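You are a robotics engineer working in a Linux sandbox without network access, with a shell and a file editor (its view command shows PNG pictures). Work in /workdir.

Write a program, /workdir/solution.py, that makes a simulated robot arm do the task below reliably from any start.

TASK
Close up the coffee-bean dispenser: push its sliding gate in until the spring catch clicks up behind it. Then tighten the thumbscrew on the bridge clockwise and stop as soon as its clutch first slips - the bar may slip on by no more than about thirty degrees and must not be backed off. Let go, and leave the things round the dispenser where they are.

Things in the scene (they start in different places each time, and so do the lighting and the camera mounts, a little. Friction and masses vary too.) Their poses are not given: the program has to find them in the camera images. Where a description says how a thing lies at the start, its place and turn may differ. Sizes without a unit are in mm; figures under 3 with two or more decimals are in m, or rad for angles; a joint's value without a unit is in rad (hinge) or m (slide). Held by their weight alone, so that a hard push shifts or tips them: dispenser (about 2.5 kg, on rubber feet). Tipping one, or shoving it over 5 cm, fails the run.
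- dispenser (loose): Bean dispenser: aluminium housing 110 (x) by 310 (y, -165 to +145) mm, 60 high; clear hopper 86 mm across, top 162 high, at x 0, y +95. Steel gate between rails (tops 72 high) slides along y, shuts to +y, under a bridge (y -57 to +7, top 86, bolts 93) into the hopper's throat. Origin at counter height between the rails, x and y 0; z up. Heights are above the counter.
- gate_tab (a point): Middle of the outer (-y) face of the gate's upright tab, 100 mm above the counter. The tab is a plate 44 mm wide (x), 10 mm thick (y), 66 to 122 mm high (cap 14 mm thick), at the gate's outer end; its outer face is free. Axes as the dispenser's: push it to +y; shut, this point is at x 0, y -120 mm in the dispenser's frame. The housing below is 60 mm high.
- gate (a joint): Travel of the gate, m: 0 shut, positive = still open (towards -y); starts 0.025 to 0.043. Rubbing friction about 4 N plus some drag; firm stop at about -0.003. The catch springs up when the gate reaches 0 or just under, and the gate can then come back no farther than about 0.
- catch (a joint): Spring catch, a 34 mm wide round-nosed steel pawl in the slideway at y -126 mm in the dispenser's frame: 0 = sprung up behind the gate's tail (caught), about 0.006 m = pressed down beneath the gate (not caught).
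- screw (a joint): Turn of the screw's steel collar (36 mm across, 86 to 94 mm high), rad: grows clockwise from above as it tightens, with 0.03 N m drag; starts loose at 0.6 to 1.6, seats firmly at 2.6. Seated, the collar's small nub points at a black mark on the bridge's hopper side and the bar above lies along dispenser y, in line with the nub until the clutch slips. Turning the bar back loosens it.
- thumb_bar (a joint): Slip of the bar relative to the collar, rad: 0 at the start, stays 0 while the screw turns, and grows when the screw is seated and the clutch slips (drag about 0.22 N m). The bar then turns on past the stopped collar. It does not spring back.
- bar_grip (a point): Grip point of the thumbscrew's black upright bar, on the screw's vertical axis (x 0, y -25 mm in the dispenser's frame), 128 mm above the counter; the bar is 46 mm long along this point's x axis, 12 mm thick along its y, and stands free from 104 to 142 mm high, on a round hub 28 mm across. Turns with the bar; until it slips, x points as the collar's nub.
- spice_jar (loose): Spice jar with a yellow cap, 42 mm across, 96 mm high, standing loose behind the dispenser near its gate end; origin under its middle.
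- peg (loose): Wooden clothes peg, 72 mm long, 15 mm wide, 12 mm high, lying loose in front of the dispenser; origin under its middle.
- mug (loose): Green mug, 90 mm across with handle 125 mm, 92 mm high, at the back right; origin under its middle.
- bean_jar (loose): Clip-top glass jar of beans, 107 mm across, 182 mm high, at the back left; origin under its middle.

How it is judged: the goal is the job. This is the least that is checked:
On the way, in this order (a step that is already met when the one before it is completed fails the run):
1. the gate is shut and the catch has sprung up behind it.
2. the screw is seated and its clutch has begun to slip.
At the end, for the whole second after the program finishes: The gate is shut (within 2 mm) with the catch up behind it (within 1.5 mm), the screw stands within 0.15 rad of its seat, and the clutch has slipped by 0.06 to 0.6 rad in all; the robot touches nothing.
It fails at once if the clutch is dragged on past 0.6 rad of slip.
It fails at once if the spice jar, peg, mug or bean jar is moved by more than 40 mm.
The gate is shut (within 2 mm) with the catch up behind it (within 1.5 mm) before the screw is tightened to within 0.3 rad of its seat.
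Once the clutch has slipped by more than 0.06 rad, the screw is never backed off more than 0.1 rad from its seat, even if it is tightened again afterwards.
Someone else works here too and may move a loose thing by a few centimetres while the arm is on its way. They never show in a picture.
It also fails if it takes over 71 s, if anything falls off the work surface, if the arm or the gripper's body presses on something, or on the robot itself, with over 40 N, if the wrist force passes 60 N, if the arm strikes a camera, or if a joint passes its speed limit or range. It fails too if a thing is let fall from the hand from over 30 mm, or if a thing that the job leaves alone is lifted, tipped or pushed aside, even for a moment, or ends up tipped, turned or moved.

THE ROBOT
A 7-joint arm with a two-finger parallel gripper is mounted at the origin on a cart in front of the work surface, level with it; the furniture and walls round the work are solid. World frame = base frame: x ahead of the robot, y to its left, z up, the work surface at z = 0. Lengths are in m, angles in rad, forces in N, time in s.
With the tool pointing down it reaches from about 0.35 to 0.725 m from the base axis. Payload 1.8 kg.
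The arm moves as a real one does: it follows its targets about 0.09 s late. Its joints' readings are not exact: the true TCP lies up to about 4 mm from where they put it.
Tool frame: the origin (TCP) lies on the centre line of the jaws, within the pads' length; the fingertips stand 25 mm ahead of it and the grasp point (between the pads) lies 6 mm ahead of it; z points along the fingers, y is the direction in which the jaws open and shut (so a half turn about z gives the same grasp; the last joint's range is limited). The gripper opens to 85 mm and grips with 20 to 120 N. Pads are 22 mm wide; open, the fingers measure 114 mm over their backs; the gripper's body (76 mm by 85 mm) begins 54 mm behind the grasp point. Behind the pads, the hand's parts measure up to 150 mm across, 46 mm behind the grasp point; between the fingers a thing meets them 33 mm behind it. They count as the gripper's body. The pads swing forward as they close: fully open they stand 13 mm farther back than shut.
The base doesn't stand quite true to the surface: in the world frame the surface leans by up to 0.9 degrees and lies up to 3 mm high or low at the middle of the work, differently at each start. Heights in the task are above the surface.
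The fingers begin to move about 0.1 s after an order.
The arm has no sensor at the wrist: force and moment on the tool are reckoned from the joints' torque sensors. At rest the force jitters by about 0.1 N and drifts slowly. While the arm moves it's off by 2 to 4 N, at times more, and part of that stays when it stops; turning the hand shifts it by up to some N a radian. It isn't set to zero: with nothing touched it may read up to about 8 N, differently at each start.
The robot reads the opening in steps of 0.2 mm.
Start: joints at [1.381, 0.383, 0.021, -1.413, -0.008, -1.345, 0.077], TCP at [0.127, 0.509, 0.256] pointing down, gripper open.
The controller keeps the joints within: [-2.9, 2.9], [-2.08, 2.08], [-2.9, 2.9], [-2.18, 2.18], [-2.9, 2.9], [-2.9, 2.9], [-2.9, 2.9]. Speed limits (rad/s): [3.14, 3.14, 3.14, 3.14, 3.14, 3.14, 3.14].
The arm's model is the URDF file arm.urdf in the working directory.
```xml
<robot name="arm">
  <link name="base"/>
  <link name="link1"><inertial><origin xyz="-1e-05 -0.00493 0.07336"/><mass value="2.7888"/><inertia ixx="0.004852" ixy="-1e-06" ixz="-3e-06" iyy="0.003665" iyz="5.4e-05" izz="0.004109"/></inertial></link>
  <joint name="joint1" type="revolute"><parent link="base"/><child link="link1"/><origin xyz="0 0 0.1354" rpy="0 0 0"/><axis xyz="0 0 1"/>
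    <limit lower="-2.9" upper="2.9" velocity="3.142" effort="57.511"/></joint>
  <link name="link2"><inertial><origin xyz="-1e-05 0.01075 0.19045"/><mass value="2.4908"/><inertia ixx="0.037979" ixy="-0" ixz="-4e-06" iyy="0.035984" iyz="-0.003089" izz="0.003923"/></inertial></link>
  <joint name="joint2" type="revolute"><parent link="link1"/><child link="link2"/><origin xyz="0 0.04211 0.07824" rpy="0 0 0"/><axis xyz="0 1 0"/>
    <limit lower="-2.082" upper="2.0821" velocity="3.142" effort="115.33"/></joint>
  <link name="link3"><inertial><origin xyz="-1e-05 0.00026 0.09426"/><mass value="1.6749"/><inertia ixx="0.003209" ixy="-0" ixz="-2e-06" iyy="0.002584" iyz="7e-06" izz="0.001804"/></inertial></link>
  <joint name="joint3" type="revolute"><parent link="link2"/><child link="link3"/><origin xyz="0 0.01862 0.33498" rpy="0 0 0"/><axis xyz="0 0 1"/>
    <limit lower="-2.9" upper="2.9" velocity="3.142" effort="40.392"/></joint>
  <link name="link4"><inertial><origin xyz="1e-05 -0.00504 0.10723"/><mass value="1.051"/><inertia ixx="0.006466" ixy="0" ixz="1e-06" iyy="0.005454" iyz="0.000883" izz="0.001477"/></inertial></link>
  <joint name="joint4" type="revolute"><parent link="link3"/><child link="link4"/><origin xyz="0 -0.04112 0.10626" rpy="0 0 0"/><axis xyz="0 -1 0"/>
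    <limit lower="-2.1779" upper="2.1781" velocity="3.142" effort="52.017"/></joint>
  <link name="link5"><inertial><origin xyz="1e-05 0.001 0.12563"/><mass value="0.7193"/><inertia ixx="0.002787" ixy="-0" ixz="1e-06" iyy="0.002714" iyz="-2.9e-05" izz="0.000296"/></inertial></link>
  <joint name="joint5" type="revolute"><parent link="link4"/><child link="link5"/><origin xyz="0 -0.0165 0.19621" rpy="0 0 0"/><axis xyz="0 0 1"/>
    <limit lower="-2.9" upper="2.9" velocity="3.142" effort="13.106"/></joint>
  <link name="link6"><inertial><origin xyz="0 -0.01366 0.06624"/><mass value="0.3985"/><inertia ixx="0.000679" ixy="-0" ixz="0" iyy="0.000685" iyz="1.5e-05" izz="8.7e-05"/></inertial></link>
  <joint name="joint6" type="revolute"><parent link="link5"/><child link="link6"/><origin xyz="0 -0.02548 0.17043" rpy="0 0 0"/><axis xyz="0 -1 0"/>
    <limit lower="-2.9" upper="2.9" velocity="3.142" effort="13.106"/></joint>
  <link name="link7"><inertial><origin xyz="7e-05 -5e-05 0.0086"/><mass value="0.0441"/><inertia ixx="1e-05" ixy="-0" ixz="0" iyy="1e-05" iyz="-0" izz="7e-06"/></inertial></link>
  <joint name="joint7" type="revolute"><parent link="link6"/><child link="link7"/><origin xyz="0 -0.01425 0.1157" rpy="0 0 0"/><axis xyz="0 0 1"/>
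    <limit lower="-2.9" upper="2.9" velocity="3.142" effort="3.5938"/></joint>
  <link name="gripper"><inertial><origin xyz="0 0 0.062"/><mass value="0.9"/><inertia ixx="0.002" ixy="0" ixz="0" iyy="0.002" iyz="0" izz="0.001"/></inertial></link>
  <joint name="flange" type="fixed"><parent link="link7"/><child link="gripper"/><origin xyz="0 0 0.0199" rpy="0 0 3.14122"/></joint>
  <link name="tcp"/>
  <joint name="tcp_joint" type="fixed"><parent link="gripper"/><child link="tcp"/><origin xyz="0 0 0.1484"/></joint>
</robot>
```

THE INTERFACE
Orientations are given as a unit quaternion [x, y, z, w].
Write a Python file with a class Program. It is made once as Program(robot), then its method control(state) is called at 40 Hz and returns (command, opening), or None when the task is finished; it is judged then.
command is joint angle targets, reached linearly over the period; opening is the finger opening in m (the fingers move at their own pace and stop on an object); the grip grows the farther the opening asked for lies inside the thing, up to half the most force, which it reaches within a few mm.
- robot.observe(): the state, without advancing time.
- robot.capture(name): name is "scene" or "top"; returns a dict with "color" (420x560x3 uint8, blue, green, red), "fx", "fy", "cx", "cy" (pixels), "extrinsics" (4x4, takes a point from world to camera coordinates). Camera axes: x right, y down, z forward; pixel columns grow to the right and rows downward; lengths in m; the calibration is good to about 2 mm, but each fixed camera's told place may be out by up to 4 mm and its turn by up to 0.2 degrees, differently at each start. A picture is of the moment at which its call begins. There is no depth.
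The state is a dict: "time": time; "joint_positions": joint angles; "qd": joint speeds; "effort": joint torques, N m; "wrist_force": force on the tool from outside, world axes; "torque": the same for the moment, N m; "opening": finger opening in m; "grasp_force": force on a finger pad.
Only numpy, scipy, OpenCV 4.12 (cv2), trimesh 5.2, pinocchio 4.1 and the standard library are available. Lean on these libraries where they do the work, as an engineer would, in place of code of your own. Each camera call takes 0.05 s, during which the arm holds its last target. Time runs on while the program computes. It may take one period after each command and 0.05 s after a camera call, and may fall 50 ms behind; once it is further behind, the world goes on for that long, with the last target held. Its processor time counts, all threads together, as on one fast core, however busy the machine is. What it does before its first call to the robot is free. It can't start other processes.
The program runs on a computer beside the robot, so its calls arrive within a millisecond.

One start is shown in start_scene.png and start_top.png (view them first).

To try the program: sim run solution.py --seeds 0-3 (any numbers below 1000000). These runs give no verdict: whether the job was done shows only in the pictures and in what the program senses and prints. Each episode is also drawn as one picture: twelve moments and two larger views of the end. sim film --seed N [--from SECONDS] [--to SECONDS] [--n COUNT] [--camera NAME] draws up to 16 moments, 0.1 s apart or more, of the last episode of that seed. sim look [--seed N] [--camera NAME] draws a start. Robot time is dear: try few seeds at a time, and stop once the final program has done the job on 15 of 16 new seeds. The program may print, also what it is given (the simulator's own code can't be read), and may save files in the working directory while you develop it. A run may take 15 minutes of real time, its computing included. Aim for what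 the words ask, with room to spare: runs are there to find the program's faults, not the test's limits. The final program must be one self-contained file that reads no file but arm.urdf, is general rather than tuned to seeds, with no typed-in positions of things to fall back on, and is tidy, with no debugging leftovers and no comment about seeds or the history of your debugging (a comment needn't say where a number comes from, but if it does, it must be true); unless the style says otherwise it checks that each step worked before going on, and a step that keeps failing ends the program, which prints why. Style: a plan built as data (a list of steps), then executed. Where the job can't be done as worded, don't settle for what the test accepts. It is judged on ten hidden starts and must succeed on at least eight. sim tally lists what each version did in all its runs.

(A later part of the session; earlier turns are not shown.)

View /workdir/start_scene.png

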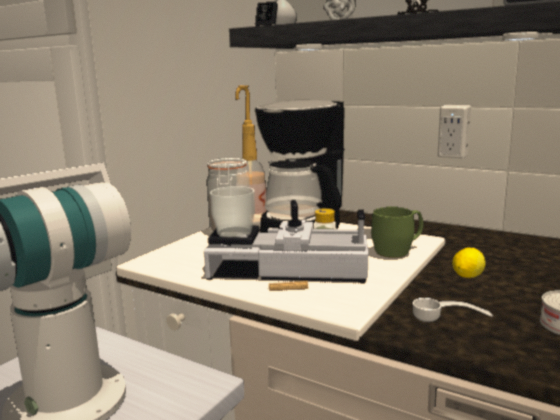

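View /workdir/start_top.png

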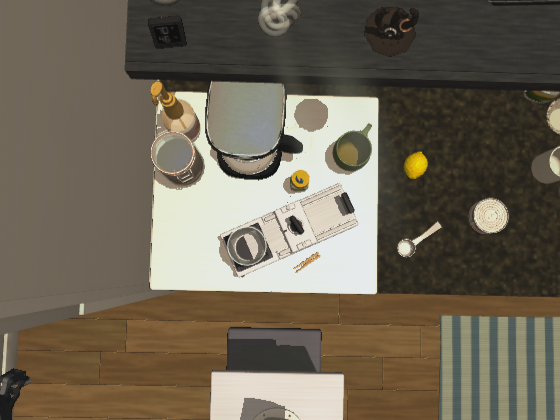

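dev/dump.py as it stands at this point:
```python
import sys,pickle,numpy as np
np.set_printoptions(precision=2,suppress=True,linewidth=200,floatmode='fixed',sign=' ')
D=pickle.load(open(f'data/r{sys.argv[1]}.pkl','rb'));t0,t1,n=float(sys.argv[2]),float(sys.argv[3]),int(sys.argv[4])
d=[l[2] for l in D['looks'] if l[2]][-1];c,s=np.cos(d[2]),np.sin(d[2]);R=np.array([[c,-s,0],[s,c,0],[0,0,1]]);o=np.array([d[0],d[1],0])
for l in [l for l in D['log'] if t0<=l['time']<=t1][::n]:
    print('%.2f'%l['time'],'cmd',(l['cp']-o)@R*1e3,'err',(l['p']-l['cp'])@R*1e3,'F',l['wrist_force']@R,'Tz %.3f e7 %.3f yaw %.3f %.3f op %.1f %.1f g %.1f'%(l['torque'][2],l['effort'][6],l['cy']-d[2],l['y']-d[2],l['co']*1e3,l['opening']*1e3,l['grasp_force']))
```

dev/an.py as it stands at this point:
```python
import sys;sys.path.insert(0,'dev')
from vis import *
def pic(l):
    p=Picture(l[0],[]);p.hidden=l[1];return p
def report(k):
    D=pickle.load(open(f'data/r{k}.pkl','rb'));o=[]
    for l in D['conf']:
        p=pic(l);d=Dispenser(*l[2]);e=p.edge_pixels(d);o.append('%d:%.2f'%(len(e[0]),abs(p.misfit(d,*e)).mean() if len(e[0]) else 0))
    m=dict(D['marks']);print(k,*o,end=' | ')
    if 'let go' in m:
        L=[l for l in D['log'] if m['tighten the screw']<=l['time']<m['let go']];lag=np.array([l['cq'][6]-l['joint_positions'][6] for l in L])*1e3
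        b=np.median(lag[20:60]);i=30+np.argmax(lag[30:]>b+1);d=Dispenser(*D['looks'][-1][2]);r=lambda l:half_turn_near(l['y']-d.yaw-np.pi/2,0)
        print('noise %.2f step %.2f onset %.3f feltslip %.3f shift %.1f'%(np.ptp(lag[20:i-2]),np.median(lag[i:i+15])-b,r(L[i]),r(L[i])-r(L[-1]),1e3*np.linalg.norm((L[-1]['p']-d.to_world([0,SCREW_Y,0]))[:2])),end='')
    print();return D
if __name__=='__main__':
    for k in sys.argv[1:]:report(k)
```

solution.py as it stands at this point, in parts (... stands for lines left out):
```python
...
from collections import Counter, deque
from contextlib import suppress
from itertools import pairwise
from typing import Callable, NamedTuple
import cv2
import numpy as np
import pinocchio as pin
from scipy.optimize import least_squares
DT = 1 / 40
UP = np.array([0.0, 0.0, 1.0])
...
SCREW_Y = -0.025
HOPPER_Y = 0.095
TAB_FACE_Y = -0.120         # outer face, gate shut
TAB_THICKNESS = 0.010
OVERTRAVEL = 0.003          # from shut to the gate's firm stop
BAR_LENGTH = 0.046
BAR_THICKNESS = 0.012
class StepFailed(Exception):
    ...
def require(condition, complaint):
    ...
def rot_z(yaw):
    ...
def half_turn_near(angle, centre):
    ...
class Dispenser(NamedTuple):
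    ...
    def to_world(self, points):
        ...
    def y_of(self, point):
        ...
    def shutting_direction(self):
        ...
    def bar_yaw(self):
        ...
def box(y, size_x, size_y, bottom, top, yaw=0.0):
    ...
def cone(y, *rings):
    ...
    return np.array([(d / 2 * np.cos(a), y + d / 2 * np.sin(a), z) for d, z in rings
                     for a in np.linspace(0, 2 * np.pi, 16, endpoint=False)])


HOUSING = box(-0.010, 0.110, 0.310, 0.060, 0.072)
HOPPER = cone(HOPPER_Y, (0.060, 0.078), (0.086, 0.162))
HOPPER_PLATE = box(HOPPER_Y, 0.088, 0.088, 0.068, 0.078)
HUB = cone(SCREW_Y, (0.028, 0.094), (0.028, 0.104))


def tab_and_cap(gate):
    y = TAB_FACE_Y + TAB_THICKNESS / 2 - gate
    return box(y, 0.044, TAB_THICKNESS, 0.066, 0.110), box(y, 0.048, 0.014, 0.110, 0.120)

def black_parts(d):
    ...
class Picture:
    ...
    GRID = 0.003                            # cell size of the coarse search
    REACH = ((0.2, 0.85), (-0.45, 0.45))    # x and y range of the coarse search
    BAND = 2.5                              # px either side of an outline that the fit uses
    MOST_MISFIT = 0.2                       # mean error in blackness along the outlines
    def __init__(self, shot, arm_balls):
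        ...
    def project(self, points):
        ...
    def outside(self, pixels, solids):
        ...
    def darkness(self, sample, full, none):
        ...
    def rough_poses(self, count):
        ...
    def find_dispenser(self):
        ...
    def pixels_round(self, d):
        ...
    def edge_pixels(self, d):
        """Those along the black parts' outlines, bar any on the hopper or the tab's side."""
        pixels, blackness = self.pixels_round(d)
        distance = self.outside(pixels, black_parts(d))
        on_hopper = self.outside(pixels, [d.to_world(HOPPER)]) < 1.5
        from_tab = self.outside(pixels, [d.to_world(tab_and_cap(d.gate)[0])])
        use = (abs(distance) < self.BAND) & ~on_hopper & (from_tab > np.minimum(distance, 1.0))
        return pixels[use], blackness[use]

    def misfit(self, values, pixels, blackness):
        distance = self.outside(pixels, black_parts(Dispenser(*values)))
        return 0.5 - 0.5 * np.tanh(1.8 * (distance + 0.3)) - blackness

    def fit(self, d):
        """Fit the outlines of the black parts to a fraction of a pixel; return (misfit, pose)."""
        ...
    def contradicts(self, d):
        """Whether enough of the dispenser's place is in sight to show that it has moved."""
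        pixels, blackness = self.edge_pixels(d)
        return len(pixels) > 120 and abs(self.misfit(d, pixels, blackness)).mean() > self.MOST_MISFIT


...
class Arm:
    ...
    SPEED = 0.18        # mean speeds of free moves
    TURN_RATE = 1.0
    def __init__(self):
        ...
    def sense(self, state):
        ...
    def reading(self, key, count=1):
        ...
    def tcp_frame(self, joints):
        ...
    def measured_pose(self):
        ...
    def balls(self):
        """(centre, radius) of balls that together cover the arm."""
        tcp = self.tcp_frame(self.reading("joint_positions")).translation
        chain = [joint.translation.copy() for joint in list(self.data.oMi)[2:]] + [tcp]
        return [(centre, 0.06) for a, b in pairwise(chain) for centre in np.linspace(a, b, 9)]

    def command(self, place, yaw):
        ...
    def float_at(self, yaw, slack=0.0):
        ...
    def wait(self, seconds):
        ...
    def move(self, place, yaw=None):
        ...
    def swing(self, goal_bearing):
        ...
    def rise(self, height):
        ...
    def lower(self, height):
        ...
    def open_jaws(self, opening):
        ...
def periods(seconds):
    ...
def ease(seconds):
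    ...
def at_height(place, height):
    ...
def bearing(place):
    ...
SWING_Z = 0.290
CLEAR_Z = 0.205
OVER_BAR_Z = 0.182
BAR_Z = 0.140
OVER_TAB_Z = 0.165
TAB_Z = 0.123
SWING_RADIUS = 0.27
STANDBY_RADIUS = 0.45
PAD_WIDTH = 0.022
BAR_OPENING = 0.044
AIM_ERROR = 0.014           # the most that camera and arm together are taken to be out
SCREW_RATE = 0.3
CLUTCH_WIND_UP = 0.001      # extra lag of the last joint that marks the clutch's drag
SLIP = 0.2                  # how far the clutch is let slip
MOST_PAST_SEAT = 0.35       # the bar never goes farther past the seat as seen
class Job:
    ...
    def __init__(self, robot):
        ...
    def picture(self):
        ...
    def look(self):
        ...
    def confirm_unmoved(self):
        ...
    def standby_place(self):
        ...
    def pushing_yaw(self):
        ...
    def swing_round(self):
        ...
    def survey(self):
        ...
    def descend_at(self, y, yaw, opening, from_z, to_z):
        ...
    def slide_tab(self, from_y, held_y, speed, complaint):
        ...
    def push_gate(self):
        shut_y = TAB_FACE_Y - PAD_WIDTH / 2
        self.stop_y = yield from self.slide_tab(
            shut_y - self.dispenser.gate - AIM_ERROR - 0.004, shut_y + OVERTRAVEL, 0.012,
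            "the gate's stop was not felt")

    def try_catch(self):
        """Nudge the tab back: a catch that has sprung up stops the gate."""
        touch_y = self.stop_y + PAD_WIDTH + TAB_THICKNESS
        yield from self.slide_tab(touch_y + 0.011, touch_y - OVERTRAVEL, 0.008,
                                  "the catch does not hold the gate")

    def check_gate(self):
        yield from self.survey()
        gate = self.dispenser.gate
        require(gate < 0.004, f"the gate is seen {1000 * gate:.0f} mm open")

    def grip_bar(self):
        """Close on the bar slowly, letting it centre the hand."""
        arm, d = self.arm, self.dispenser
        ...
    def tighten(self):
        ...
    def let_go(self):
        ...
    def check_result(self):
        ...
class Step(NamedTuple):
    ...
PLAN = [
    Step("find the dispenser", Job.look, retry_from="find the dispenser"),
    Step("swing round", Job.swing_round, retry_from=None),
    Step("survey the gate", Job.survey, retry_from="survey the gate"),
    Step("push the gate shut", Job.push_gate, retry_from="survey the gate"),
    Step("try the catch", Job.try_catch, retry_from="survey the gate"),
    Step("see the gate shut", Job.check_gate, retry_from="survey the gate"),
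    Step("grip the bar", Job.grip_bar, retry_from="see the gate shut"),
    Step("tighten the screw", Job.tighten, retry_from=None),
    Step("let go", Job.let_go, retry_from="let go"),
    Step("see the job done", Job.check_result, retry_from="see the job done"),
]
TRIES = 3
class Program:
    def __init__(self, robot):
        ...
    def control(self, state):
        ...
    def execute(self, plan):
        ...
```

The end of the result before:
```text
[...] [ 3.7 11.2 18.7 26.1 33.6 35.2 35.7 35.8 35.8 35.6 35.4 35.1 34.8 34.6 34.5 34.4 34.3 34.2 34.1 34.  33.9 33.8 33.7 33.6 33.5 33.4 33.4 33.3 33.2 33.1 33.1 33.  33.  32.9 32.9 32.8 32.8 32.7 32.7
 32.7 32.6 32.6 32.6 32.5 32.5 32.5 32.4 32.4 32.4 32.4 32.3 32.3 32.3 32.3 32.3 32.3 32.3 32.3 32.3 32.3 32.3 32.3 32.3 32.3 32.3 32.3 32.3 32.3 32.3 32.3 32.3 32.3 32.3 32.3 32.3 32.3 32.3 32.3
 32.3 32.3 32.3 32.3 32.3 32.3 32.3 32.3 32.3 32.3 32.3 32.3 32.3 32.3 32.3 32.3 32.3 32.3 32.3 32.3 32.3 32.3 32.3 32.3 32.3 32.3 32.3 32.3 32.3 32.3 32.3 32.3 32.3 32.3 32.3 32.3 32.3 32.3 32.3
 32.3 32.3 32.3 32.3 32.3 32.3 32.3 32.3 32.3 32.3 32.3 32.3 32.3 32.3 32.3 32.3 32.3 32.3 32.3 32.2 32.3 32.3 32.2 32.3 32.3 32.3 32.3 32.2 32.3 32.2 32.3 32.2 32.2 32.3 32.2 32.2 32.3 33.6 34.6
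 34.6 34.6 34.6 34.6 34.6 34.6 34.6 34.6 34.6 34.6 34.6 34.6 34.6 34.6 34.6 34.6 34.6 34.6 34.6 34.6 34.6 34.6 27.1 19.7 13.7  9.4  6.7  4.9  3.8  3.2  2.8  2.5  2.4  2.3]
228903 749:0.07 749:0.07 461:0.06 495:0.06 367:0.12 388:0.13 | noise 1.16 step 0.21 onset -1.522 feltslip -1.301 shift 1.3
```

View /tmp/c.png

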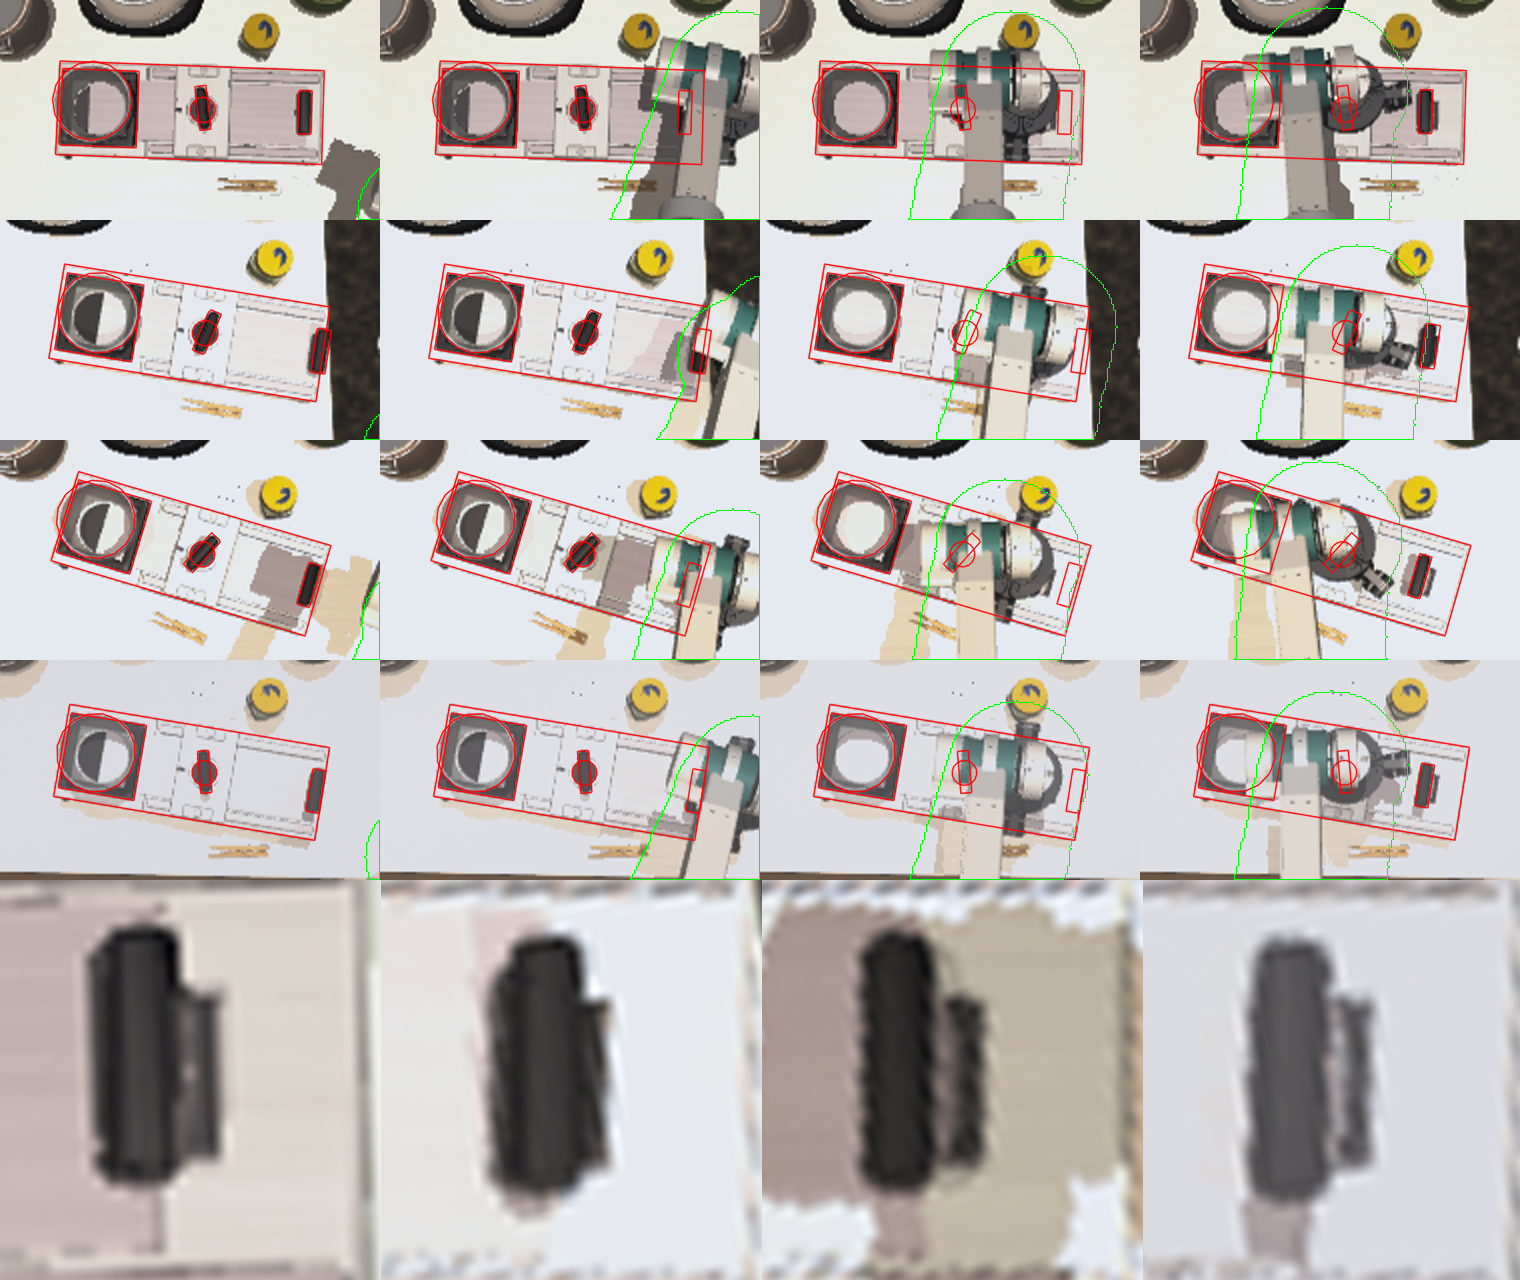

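```bash
cd /workdir; python3 - <<'E'
s=open('solution.py').read()
s=s.replace('''HUB = cone(''','''CATCH_SLOT = box(-0.126, 0.036, 0.016, 0.060, 0.066)
HUB = cone(''')
s=s.replace('''outlines, bar any on the hopper or the tab's side."""''','''outlines, less any on parts that may look dark or light."""''')
s=s.replace('''        from_tab = self.outside(pixels, [d.to_world(tab_and_cap(d.gate)[0])])
        use = (abs(distance) < self.BAND) & ~on_hopper & (from_tab > np.minimum(distance, 1.0))
''','''        steel = [d.to_world(tab_and_cap(d.gate)[0]), d.to_world(CATCH_SLOT)]
        on_steel = (self.outside(pixels, steel) < 1.0) & (distance > -0.5)
        use = (abs(distance) < self.BAND) & ~on_hopper & ~on_steel
''')
s=s.replace('''            "the gate's stop was not felt")
''','''            "the gate's stop was not felt")
        self.dispenser = self.dispenser._replace(gate=-OVERTRAVEL)
''')
s=s.replace("require(gate < 0.004,","require(gate < 0.006,").replace('''    def check_gate(self):
''','''    def check_gate(self):
        """A coarse cross-check on what was felt: a pixel spans over 2 mm."""
''')
open('solution.py','w').write(s)
E
python3 - <<'E'
import sys;sys.path.insert(0,'dev')
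from an import *
o=[]
for k in '454228 286978 730217 800927 228903'.split():
    D=pickle.load(open(f'data/r{k}.pkl','rb'))
    for l in D['looks'][1:]:
        p=pic(l);d=p.find_dispenser();print(k,'gate %.1f was %.1f'%(d.gate*1e3,l[2][3]*1e3),np.round(np.subtract(d,l[2]),4),'%.2f'%abs(p.misfit(d,*p.edge_pixels(d))).mean())
    o.append(cv2.addWeighted(D['looks'][0][0]['color'],.5,D['looks'][-1][0]['color'],-.5,128)[70:310,120:450])
cv2.imwrite('/tmp/d.png',cv2.resize(np.vstack([np.hstack(o[:3]),np.hstack(o[3:]+[o[0]*0])]),None,fx=1.5,fy=1.5))
E
```

View /tmp/d.png

```text
454228 gate 31.0 was 31.4 [ 0.      0.      0.0003 -0.0004 -0.0003] 0.08
454228 gate -2.8 was -2.6 [-0.0001  0.     -0.0011 -0.0002  0.0025] 0.08
454228 gate 1.1 was 1.0 [ 0.     -0.      0.      0.0001 -0.    ] 0.07
454228 gate 1.3 was 1.2 [ 0.      0.      0.0002  0.0001 -0.0004] 0.07
286978 gate 23.8 was 24.2 [-0.0001  0.     -0.0016 -0.0004  0.0015] 0.08
286978 gate -1.1 was 0.7 [-0.     -0.     -0.0001 -0.0018  0.0001] 0.08
286978 gate -1.1 was 0.7 [-0.0001 -0.     -0.0013 -0.0018  0.0012] 0.08
730217 gate 37.9 was 38.3 [-0.      0.     -0.0005 -0.0004  0.0006] 0.10
730217 gate 0.5 was 3.9 [ 0.     -0.      0.0001 -0.0034 -0.0001] 0.06
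730217 gate 0.2 was 3.7 [-0.     -0.     -0.0003 -0.0035  0.0005] 0.06
800927 gate 34.9 was 35.3 [ 0.     -0.      0.0003 -0.0004 -0.0002] 0.07
800927 gate 1.5 was 0.9 [ 0.     -0.      0.0005  0.0006 -0.0006] 0.07
800927 gate 1.5 was 0.8 [ 0.     -0.      0.0003  0.0006  0.    ] 0.07
228903 gate 36.8 was 37.2 [-0.0001  0.     -0.0007 -0.0004  0.0006] 0.06
228903 gate 0.1 was 1.3 [-0.0001  0.     -0.0011 -0.0012  0.0007] 0.06
228903 gate 1.0 was 1.3 [-0.      0.     -0.0003 -0.0002  0.0005] 0.07
```

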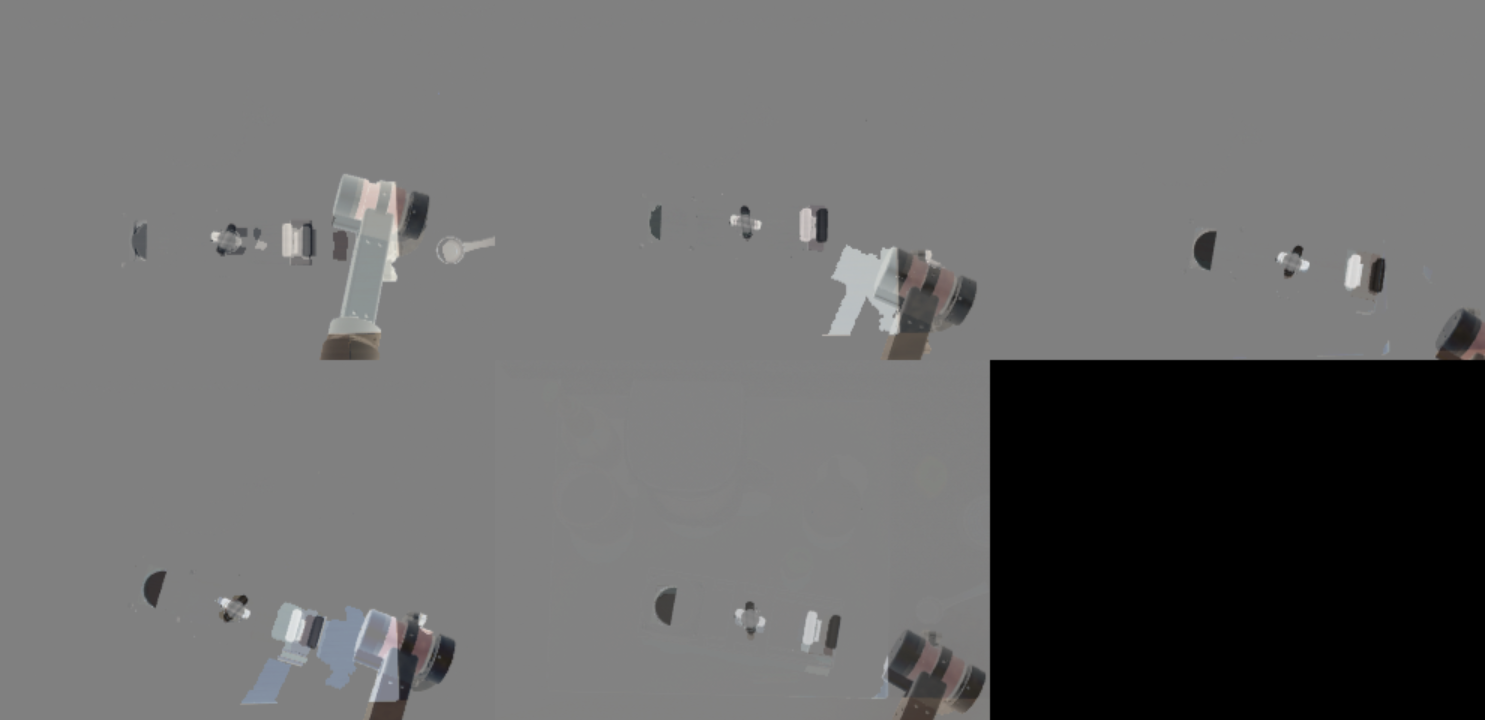

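```bash
cd /workdir; python3 - <<'E'
import sys;sys.path.insert(0,'dev')
from an import *
np.set_printoptions(precision=2,suppress=True,linewidth=200)
def sc(p,d):
    px,b=p.edge_pixels(d);m=p.misfit(d,px,b);return np.array([abs(m).mean(),np.corrcoef(m+b,b)[0,1]])
for k in '286978 730217 800927 228903'.split():
    D=pickle.load(open(f'data/r{k}.pkl','rb'))
    for j in (0,2,4):
        l=D['conf'][j];p=pic(l);d=Dispenser(*l[2]);d=d._replace(gate=-.003) if j==2 else d
        sh=lambda r:np.array([sc(p,d._replace(x=d.x+r*np.cos(a),y=d.y+r*np.sin(a))) for a in np.arange(12)*np.pi/6])
        a,b,t=sh(.01),sh(.025),sc(p,d)
        # darkest shadow seen so far, laid over the hopper end
        g=p.grey;c=p.project(d.to_world([0,.095,.07])).astype(int);r=g[c[1]-35:c[1]+35,c[0]-35:c[0]+35];k0=np.percentile(r,3);r[:]=k0+(r-k0)*.27
        print(k,j,'true',t,'shaded',sc(p,d),'10mm worst %.2f %.2f  25mm worst %.2f %.2f'%(a[:,0].min(),a[:,1].max(),b[:,0].min(),b[:,1].max()))
E
```

```text
286978 0 true [0.08 0.93] shaded [0.21 0.82] 10mm worst 0.28 0.41  25mm worst 0.33 0.27
286978 2 true [0.08 0.94] shaded [0.27 0.89] 10mm worst 0.27 0.41  25mm worst 0.28 0.37
286978 4 true [0.07 0.96] shaded [0.14 0.92] 10mm worst 0.25 0.54  25mm worst 0.30 0.40
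730217 0 true [0.06 0.95] shaded [0.26 0.77] 10mm worst 0.30 0.31  25mm worst 0.34 0.10
730217 2 true [0.12 0.79] shaded [0.36 0.49] 10mm worst 0.31 0.25  25mm worst 0.29 0.07
730217 4 true [0.13 0.76] shaded [0.22 0.7 ] 10mm worst 0.24 0.32  25mm worst 0.28 0.13
800927 0 true [0.07 0.96] shaded [0.25 0.8 ] 10mm worst 0.31 0.36  25mm worst 0.39 0.10
800927 2 true [0.07 0.96] shaded [0.4  0.74] 10mm worst 0.29 0.35  25mm worst 0.35 0.10
800927 4 true [0.07 0.95] shaded [0.19 0.83] 10mm worst 0.23 0.53  25mm worst 0.33 0.20
228903 0 true [0.07 0.96] shaded [0.29 0.73] 10mm worst 0.29 0.39  25mm worst 0.36 0.16
228903 2 true [0.06 0.96] shaded [0.36 0.88] 10mm worst 0.28 0.39  25mm worst 0.32 0.28
228903 4 true [0.05 0.97] shaded [0.13 0.93] 10mm worst 0.24 0.51  25mm worst 0.27 0.36
```

```bash
cd /workdir; python3 - <<'E'
s=open('solution.py').read()
a=s.index('    def misfit(');b=s.index('    def fit(')
s=s[:a]+'''    def expected_blackness(self, d, pixels):
        return 0.5 - 0.5 * np.tanh(1.8 * (self.outside(pixels, black_parts(d)) + 0.3))

    def misfit(self, values, pixels, blackness):
        return self.expected_blackness(Dispenser(*values), pixels) - blackness

'''+s[b:]
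s=s.replace('''        return len(pixels) > 120 and abs(self.misfit(d, pixels, blackness)).mean() > self.MOST_MISFIT
''','''        if len(pixels) < 120:
            return False
        # Correlation, unlike the misfit, bears with the arm's shadow on the dispenser.
        return (np.ptp(blackness) == 0
                or np.corrcoef(self.expected_blackness(d, pixels), blackness)[0, 1] < 0.5)
''').replace("(centre, 0.06)","(centre, 0.07)")
open('solution.py','w').write(s)
s=open('dev/an.py').read().replace("abs(p.misfit(d,*e)).mean() if","np.corrcoef(p.expected_blackness(d,e[0]),e[1])[0,1] if").replace("b=np.median(lag[20:60]);i=30+np.argmax(lag[30:]>b+1)","b=np.median(lag[80:110]);i=80+np.argmax(lag[80:]>b+1)").replace("lag[20:i-2]","lag[70:i-2]")
open('dev/an.py','w').write(s)
E
cat > dev/inject.py <<'E'

_n=[0]; _sv=Job.survey
def _bad(s):
    yield from _sv(s); _n[0]+=1; d=s.dispenser
    if _n[0]==1: s.dispenser=d._replace(x=d.x+.015,y=d.y+.02)
    if _n[0]==3: s.dispenser=d._replace(x=d.x-.02,y=d.y+.01)
Job.survey=_bad
PLAN[2]=_w(PLAN[2]._replace(action=_bad))
E
cat solution.py dev/log.py dev/inject.py > try3.py; sim run try3.py --seeds 1
```

```text
seed 1: ran (54.99 s, 5.44 s of it while the program computed)
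  peaks (forces smoothed over 0.04 s; joint_speed as a share of its limit): {'wrist_N': 9.67, 'joint_speed': 0.62}
  printed:
    saw [0.4811, -0.021, 0.1921, 0.0382, 1.5006] mis 0.07
    saw [0.4811, -0.021, 0.1921, 0.0382, 1.5006] mis 0.07
    Trying again: 'push the gate shut' failed: the dispenser has been moved.
    saw [0.4811, -0.021, 0.192, 0.0382, 1.5032] mis 0.07
    saw [0.4811, -0.021, 0.1921, 0.0382, 1.5031] mis 0.07
    held -0.1342 expected -0.1280 drag 4.9
    held -0.1059 expected -0.1052 drag 4.9
    saw [0.4807, -0.0205, 0.192, -0.0004, 1.5105] mis 0.06
    Trying again: 'grip the bar' failed: the dispenser has been moved.
    saw [0.4807, -0.0205, 0.1921, -0.0004, 1.5103] mis 0.06
    Giving up: 'tighten the screw' failed: the bar is past its seat, but no clutch was felt.
    log 729645
seed 1 drawn, picture: /workdir/pics/film_16_1.png
1 run
```

```bash
cd /workdir; python3 - <<'E'
import sys;sys.path.insert(0,'dev')
from an import *
np.set_printoptions(precision=1,suppress=True,linewidth=200)
D=report('729645');m=dict(D['marks']);print(D['marks'])
L=[l for l in D['log'] if m['tighten the screw']<=l['time']]
print(np.array([l['cq'][6]-l['joint_positions'][6] for l in L])[:270]*1e3)
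E
python3 dev/dump.py 729645 44 53 8
```

View /workdir/pics/film_16_1.png

```text
729645 755:-0.09 752:0.95 752:0.95 454:0.96 456:0.96 212:-0.16 208:0.93 247:0.93 | 
[('find the dispenser', 0.0), ('swing round', 0.2), ('survey the gate', 4.875), ('push the gate shut', 6.425), ('survey the gate', 9.7667), ('push the gate shut', 12.5583), ('try the catch', 22.6583), ('see the gate shut', 29.2583), ('grip the bar', 31.0833), ('see the gate shut', 35.35), ('grip the bar', 37.6), ('tighten the screw', 45.7417)]
[ 7.3 14.8 22.2 29.4 36.8 43.8 44.9 45.6 46.  46.3 46.5 46.6 46.7 46.7 46.7 46.8 46.8 46.8 46.8 46.8 46.8 46.8 46.8 46.8 46.8 46.8 46.9 46.9 46.9 46.9 46.9 46.9 46.9 46.9 46.9 46.9 46.9 46.9 46.9
 46.9 46.9 46.9 46.9 46.9 46.9 46.9 46.9 46.9 46.9 46.9 46.9 46.9 46.9 46.9 46.9 46.9 46.9 46.9 46.9 46.9 46.9 46.9 46.9 46.9 46.9 46.9 46.9 46.9 46.9 46.9 46.9 46.9 46.9 46.9 46.9 46.9 46.9 46.9
 46.9 46.9 46.9 46.9 46.9 46.9 46.9 46.9 46.9 46.9 46.9 46.9 46.9 46.9 46.9 46.9 46.9 46.9 46.9 46.9 46.9 46.9 46.9 46.9 46.9 46.9 46.9 46.9 46.9 46.9 46.9 46.9 46.9 46.9 46.9 46.9 46.9 46.9 46.9
 46.9 46.9 46.9 46.9 46.9 46.9 46.9 46.9 46.9 46.9 46.9 46.9 46.9 46.9 46.9 46.9 46.9 46.9 46.9 46.9 46.9 46.9 46.9 46.9 46.9 46.9 46.9 46.9 46.9 46.9 46.9 46.9 46.9 46.9 46.9 46.9 46.9 46.9 46.9
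 46.9 46.9 46.9 46.9 46.9 46.9 46.9 46.9 46.9 46.9 46.9 46.9 46.9 46.9 46.9 46.9 46.9 46.9 46.9 46.9 46.9 46.9 46.9 46.9 46.9 46.9 46.9 46.9 46.9 46.9 46.9 46.9 46.8 46.  45.3 44.7 44.3 44.4 44.3
 44.4 44.4 44.3 44.4 44.3 44.2 43.7 43.5 43.5 43.5 43.5 43.5 43.5 43.5 45.2 45.8 45.1 44.5 43.9 43.3 42.9 42.4 42.1 42.  41.5 41.  40.8 40.6 40.1 39.7 39.3 39.  38.6 38.3 38.  37.7 37.4 37.1 36.8
 36.6 36.4 36.2 36.2 36.2 36.2 36.2 36.2 36.2 36.2 36.2 36.2 36.2 36.2 36.2 28.7 21.3 15.3 11.   8.3  6.5  5.5  4.8  4.4  4.1  4.   3.9  3.8  3.8  3.8  3.7  3.7  3.7  3.7  3.7  3.7]
44.02 cmd [  0.00 -25.00 139.50] err [ 0.01 -0.01 -0.01] F [-6.61 -2.32 -1.80] Tz -0.370 e7 -0.340 yaw -0.060 -0.060 op 26.4 28.3 g 0.0
44.22 cmd [  0.00 -25.00 139.50] err [ 0.01 -0.05 -0.00] F [-6.49 -2.39 -1.90] Tz -0.364 e7 -0.255 yaw -0.060 -0.060 op 23.4 25.3 g 0.0
44.42 cmd [ -0.04 -25.20 139.50] err [-0.02 -0.98  0.07] F [-7.71 -1.38 -1.63] Tz -0.311 e7 -0.263 yaw -0.060 -0.062 op 20.4 22.3 g 0.0
44.62 cmd [ -0.24 -26.25 139.50] err [-0.23 -1.36  0.04] F [-6.32 -2.44 -4.02] Tz -0.341 e7 -0.412 yaw -0.060 -0.065 op 17.4 19.4 g 0.0
44.82 cmd [ -0.49 -27.52 139.50] err [-0.04 -1.44  0.13] F [-6.56 -3.30 -4.23] Tz -0.323 e7 -0.417 yaw -0.060 -0.068 op 14.4 16.4 g 0.5
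45.02 cmd [ -0.75 -28.87 139.50] err [ 0.13 -1.57  0.12] F [-6.90 -4.58 -0.46] Tz -0.413 e7 -0.529 yaw -0.060 -0.064 op 11.4 13.5 g 0.7
45.22 cmd [ -0.83 -30.29 139.50] err [ 0.04 -0.81  0.20] F [-6.50 -3.98  1.42] Tz -0.429 e7 -0.530 yaw -0.060 -0.061 op 9.9 11.2 g 47.6
45.42 cmd [ -0.82 -30.94 139.50] err [ 0.01 -0.28  0.19] F [-4.46 -3.60  2.69] Tz -0.385 e7 -0.531 yaw -0.060 -0.061 op 9.9 11.2 g 58.2
45.62 cmd [ -0.80 -31.17 139.50] err [ 0.01 -0.10  0.18] F [-5.09 -3.32  2.87] Tz -0.379 e7 -0.470 yaw -0.060 -0.061 op 9.9 11.2 g 58.3
45.82 cmd [ -0.78 -31.26 139.50] err [ 0.02 -0.03  0.18] F [-5.17 -3.88  3.57] Tz -0.392 e7 -0.216 yaw -0.090 -0.062 op 9.9 11.2 g 58.3
46.02 cmd [ -0.77 -31.24 139.50] err [ 0.01  0.06  0.18] F [-7.56 -2.04  2.99] Tz -0.338 e7 -0.349 yaw -0.150 -0.104 op 9.9 11.2 g 58.3
46.22 cmd [ -0.75 -31.12 139.50] err [ 0.02  0.10  0.17] F [-7.17 -3.14  3.67] Tz -0.466 e7 -0.393 yaw -0.210 -0.164 op 9.9 11.2 g 58.4
46.42 cmd [ -0.73 -30.97 139.50] err [ 0.02  0.11  0.16] F [-6.14 -2.34  5.46] Tz -0.398 e7 -0.176 yaw -0.270 -0.225 op 9.9 11.2 g 58.4
46.62 cmd [ -0.70 -30.81 139.50] err [ 0.03  0.11  0.16] F [-8.00 -2.88  4.45] Tz -0.534 e7 -0.503 yaw -0.330 -0.285 op 9.9 11.2 g 58.5
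46.82 cmd [ -0.66 -30.65 139.50] err [ 0.03  0.11  0.15] F [-6.21 -1.38  5.85] Tz -0.380 e7 -0.324 yaw -0.390 -0.346 op 9.9 11.2 g 58.5
47.02 cmd [ -0.62 -30.49 139.50] err [ 0.03  0.12  0.16] F [-6.77 -0.97  5.69] Tz -0.426 e7 -0.164 yaw -0.450 -0.406 op 9.9 11.2 g 58.5
47.22 cmd [ -0.56 -30.34 139.50] err [ 0.04  0.12  0.16] F [-7.15 -1.24  4.17] Tz -0.481 e7 -0.367 yaw -0.510 -0.466 op 9.9 11.2 g 58.5
47.42 cmd [ -0.49 -30.16 139.50] err [ 0.06  0.13  0.16] F [-8.14 -1.86  5.55] Tz -0.607 e7 -0.563 yaw -0.570 -0.526 op 9.9 11.2 g 58.5
47.62 cmd [ -0.41 -30.00 139.50] err [ 0.05  0.11  0.16] F [-5.95 -1.31  4.77] Tz -0.477 e7 -0.418 yaw -0.630 -0.586 op 9.9 11.2 g 58.5
47.82 cmd [ -0.33 -29.83 139.50] err [ 0.06  0.12  0.16] F [-5.66 -0.73  5.86] Tz -0.459 e7 -0.350 yaw -0.690 -0.645 op 9.9 11.2 g 58.4
48.02 cmd [ -0.22 -29.66 139.50] err [ 0.08  0.11  0.19] F [-5.69  1.30  5.53] Tz -0.376 e7 -0.305 yaw -0.750 -0.705 op 9.9 11.2 g 58.3
48.22 cmd [ -0.12 -29.50 139.50] err [ 0.07  0.11  0.18] F [-4.87 -0.10  3.64] Tz -0.422 e7 -0.232 yaw -0.810 -0.765 op 9.9 11.2 g 58.3
48.42 cmd [ -0.01 -29.36 139.50] err [ 0.10  0.09  0.18] F [-6.02  1.35  4.95] Tz -0.446 e7 -0.288 yaw -0.870 -0.825 op 9.9 11.2 g 58.3
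48.62 cmd [  0.13 -29.23 139.50] err [ 0.10  0.08  0.17] F [-8.51  1.86  3.19] Tz -0.621 e7 -0.481 yaw -0.930 -0.885 op 9.9 11.2 g 58.4
48.82 cmd [  0.27 -29.11 139.50] err [ 0.09  0.09  0.18] F [-6.78  0.94  4.04] Tz -0.549 e7 -0.421 yaw -0.990 -0.945 op 9.9 11.2 g 58.4
49.02 cmd [  0.42 -28.98 139.50] err [ 0.11  0.10  0.18] F [-6.95 -0.64  5.22] Tz -0.615 e7 -0.426 yaw -1.050 -1.004 op 9.9 11.2 g 58.3
49.22 cmd [  0.57 -28.86 139.50] err [ 0.11  0.08  0.18] F [-6.62  3.38  4.94] Tz -0.540 e7 -0.457 yaw -1.110 -1.064 op 9.9 11.2 g 58.3
49.42 cmd [  0.73 -28.76 139.50] err [ 0.11  0.08  0.18] F [-7.40  0.49  2.04] Tz -0.667 e7 -0.615 yaw -1.170 -1.123 op 9.9 11.2 g 58.3
49.62 cmd [  0.89 -28.66 139.50] err [ 0.11  0.06  0.17] F [-7.12  2.14  5.81] Tz -0.634 e7 -0.553 yaw -1.230 -1.183 op 9.9 11.2 g 58.3
49.82 cmd [  1.06 -28.57 139.50] err [ 0.12  0.06  0.18] F [-6.88  1.07  5.46] Tz -0.623 e7 -0.588 yaw -1.290 -1.243 op 9.9 11.2 g 58.3
50.02 cmd [  1.23 -28.49 139.50] err [ 0.13  0.06  0.18] F [-7.21  2.99  4.58] Tz -0.675 e7 -0.476 yaw -1.350 -1.302 op 9.9 11.2 g 58.3
50.22 cmd [  1.40 -28.43 139.50] err [ 0.12  0.04  0.18] F [-6.54  1.93  4.76] Tz -0.644 e7 -0.484 yaw -1.410 -1.362 op 9.9 11.2 g 58.3
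50.42 cmd [  1.58 -28.37 139.50] err [ 0.13  0.04  0.17] F [-6.39  3.50  5.41] Tz -0.660 e7 -0.689 yaw -1.470 -1.422 op 9.9 11.2 g 58.3
50.62 cmd [  1.76 -28.33 139.50] err [ 0.13  0.03  0.18] F [-6.15  2.01  6.33] Tz -0.625 e7 -0.438 yaw -1.530 -1.484 op 9.9 11.2 g 58.3
50.82 cmd [  1.95 -28.30 139.50] err [ 0.13  0.02  0.17] F [-5.23  3.89  4.05] Tz -0.610 e7 -0.457 yaw -1.590 -1.545 op 9.9 11.2 g 58.3
51.02 cmd [  2.13 -28.27 139.50] err [ 0.15  0.07  0.18] F [-5.06  5.77  4.74] Tz -0.449 e7 -0.323 yaw -1.650 -1.600 op 9.9 11.2 g 58.3
51.22 cmd [  2.33 -28.22 139.50] err [ 0.15  0.03  0.17] F [-6.24  4.71  2.86] Tz -0.523 e7 -0.447 yaw -1.710 -1.664 op 9.9 11.2 g 58.3
51.42 cmd [  2.52 -28.21 139.50] err [ 0.14 -0.01  0.17] F [-5.90  6.41  3.95] Tz -0.588 e7 -0.487 yaw -1.770 -1.727 op 9.9 11.2 g 58.3
51.62 cmd [  2.71 -28.22 139.50] err [ 0.13 -0.02  0.17] F [-5.12  5.18  2.73] Tz -0.478 e7 -0.362 yaw -1.830 -1.790 op 9.9 11.2 g 58.3
51.82 cmd [  2.89 -28.26 139.50] err [ 0.13 -0.03  0.17] F [-4.51  5.26  4.29] Tz -0.468 e7 -0.349 yaw -1.890 -1.850 op 9.9 11.2 g 58.3
52.02 cmd [  3.00 -28.29 139.50] err [ 0.19 -0.05  0.17] F [-5.28  5.01  2.81] Tz -0.522 e7 -0.393 yaw -1.928 -1.909 op 9.9 11.2 g 58.3
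52.22 cmd [  3.00 -28.29 139.50] err [ 0.22 -0.07  0.17] F [-4.82  4.65  3.55] Tz -0.473 e7 -0.408 yaw -1.928 -1.920 op 9.9 11.2 g 58.3
52.42 cmd [  3.05 -28.31 139.50] err [ 0.17 -0.05  0.16] F [-4.79  4.36  3.83] Tz -0.462 e7 -0.341 yaw -1.928 -1.920 op 9.9 11.2 g 58.3
52.62 cmd [  3.19 -28.35 139.50] err [ 0.02 -0.01  0.17] F [-4.76  4.46  3.80] Tz -0.455 e7 -0.304 yaw -1.928 -1.920 op 9.9 11.2 g 58.3
52.82 cmd [  3.22 -28.36 139.50] err [ 0.03 -0.02  0.17] F [-5.23  4.65  3.97] Tz -0.474 e7 -0.369 yaw -1.928 -1.921 op 44.0 11.2 g 58.3
```

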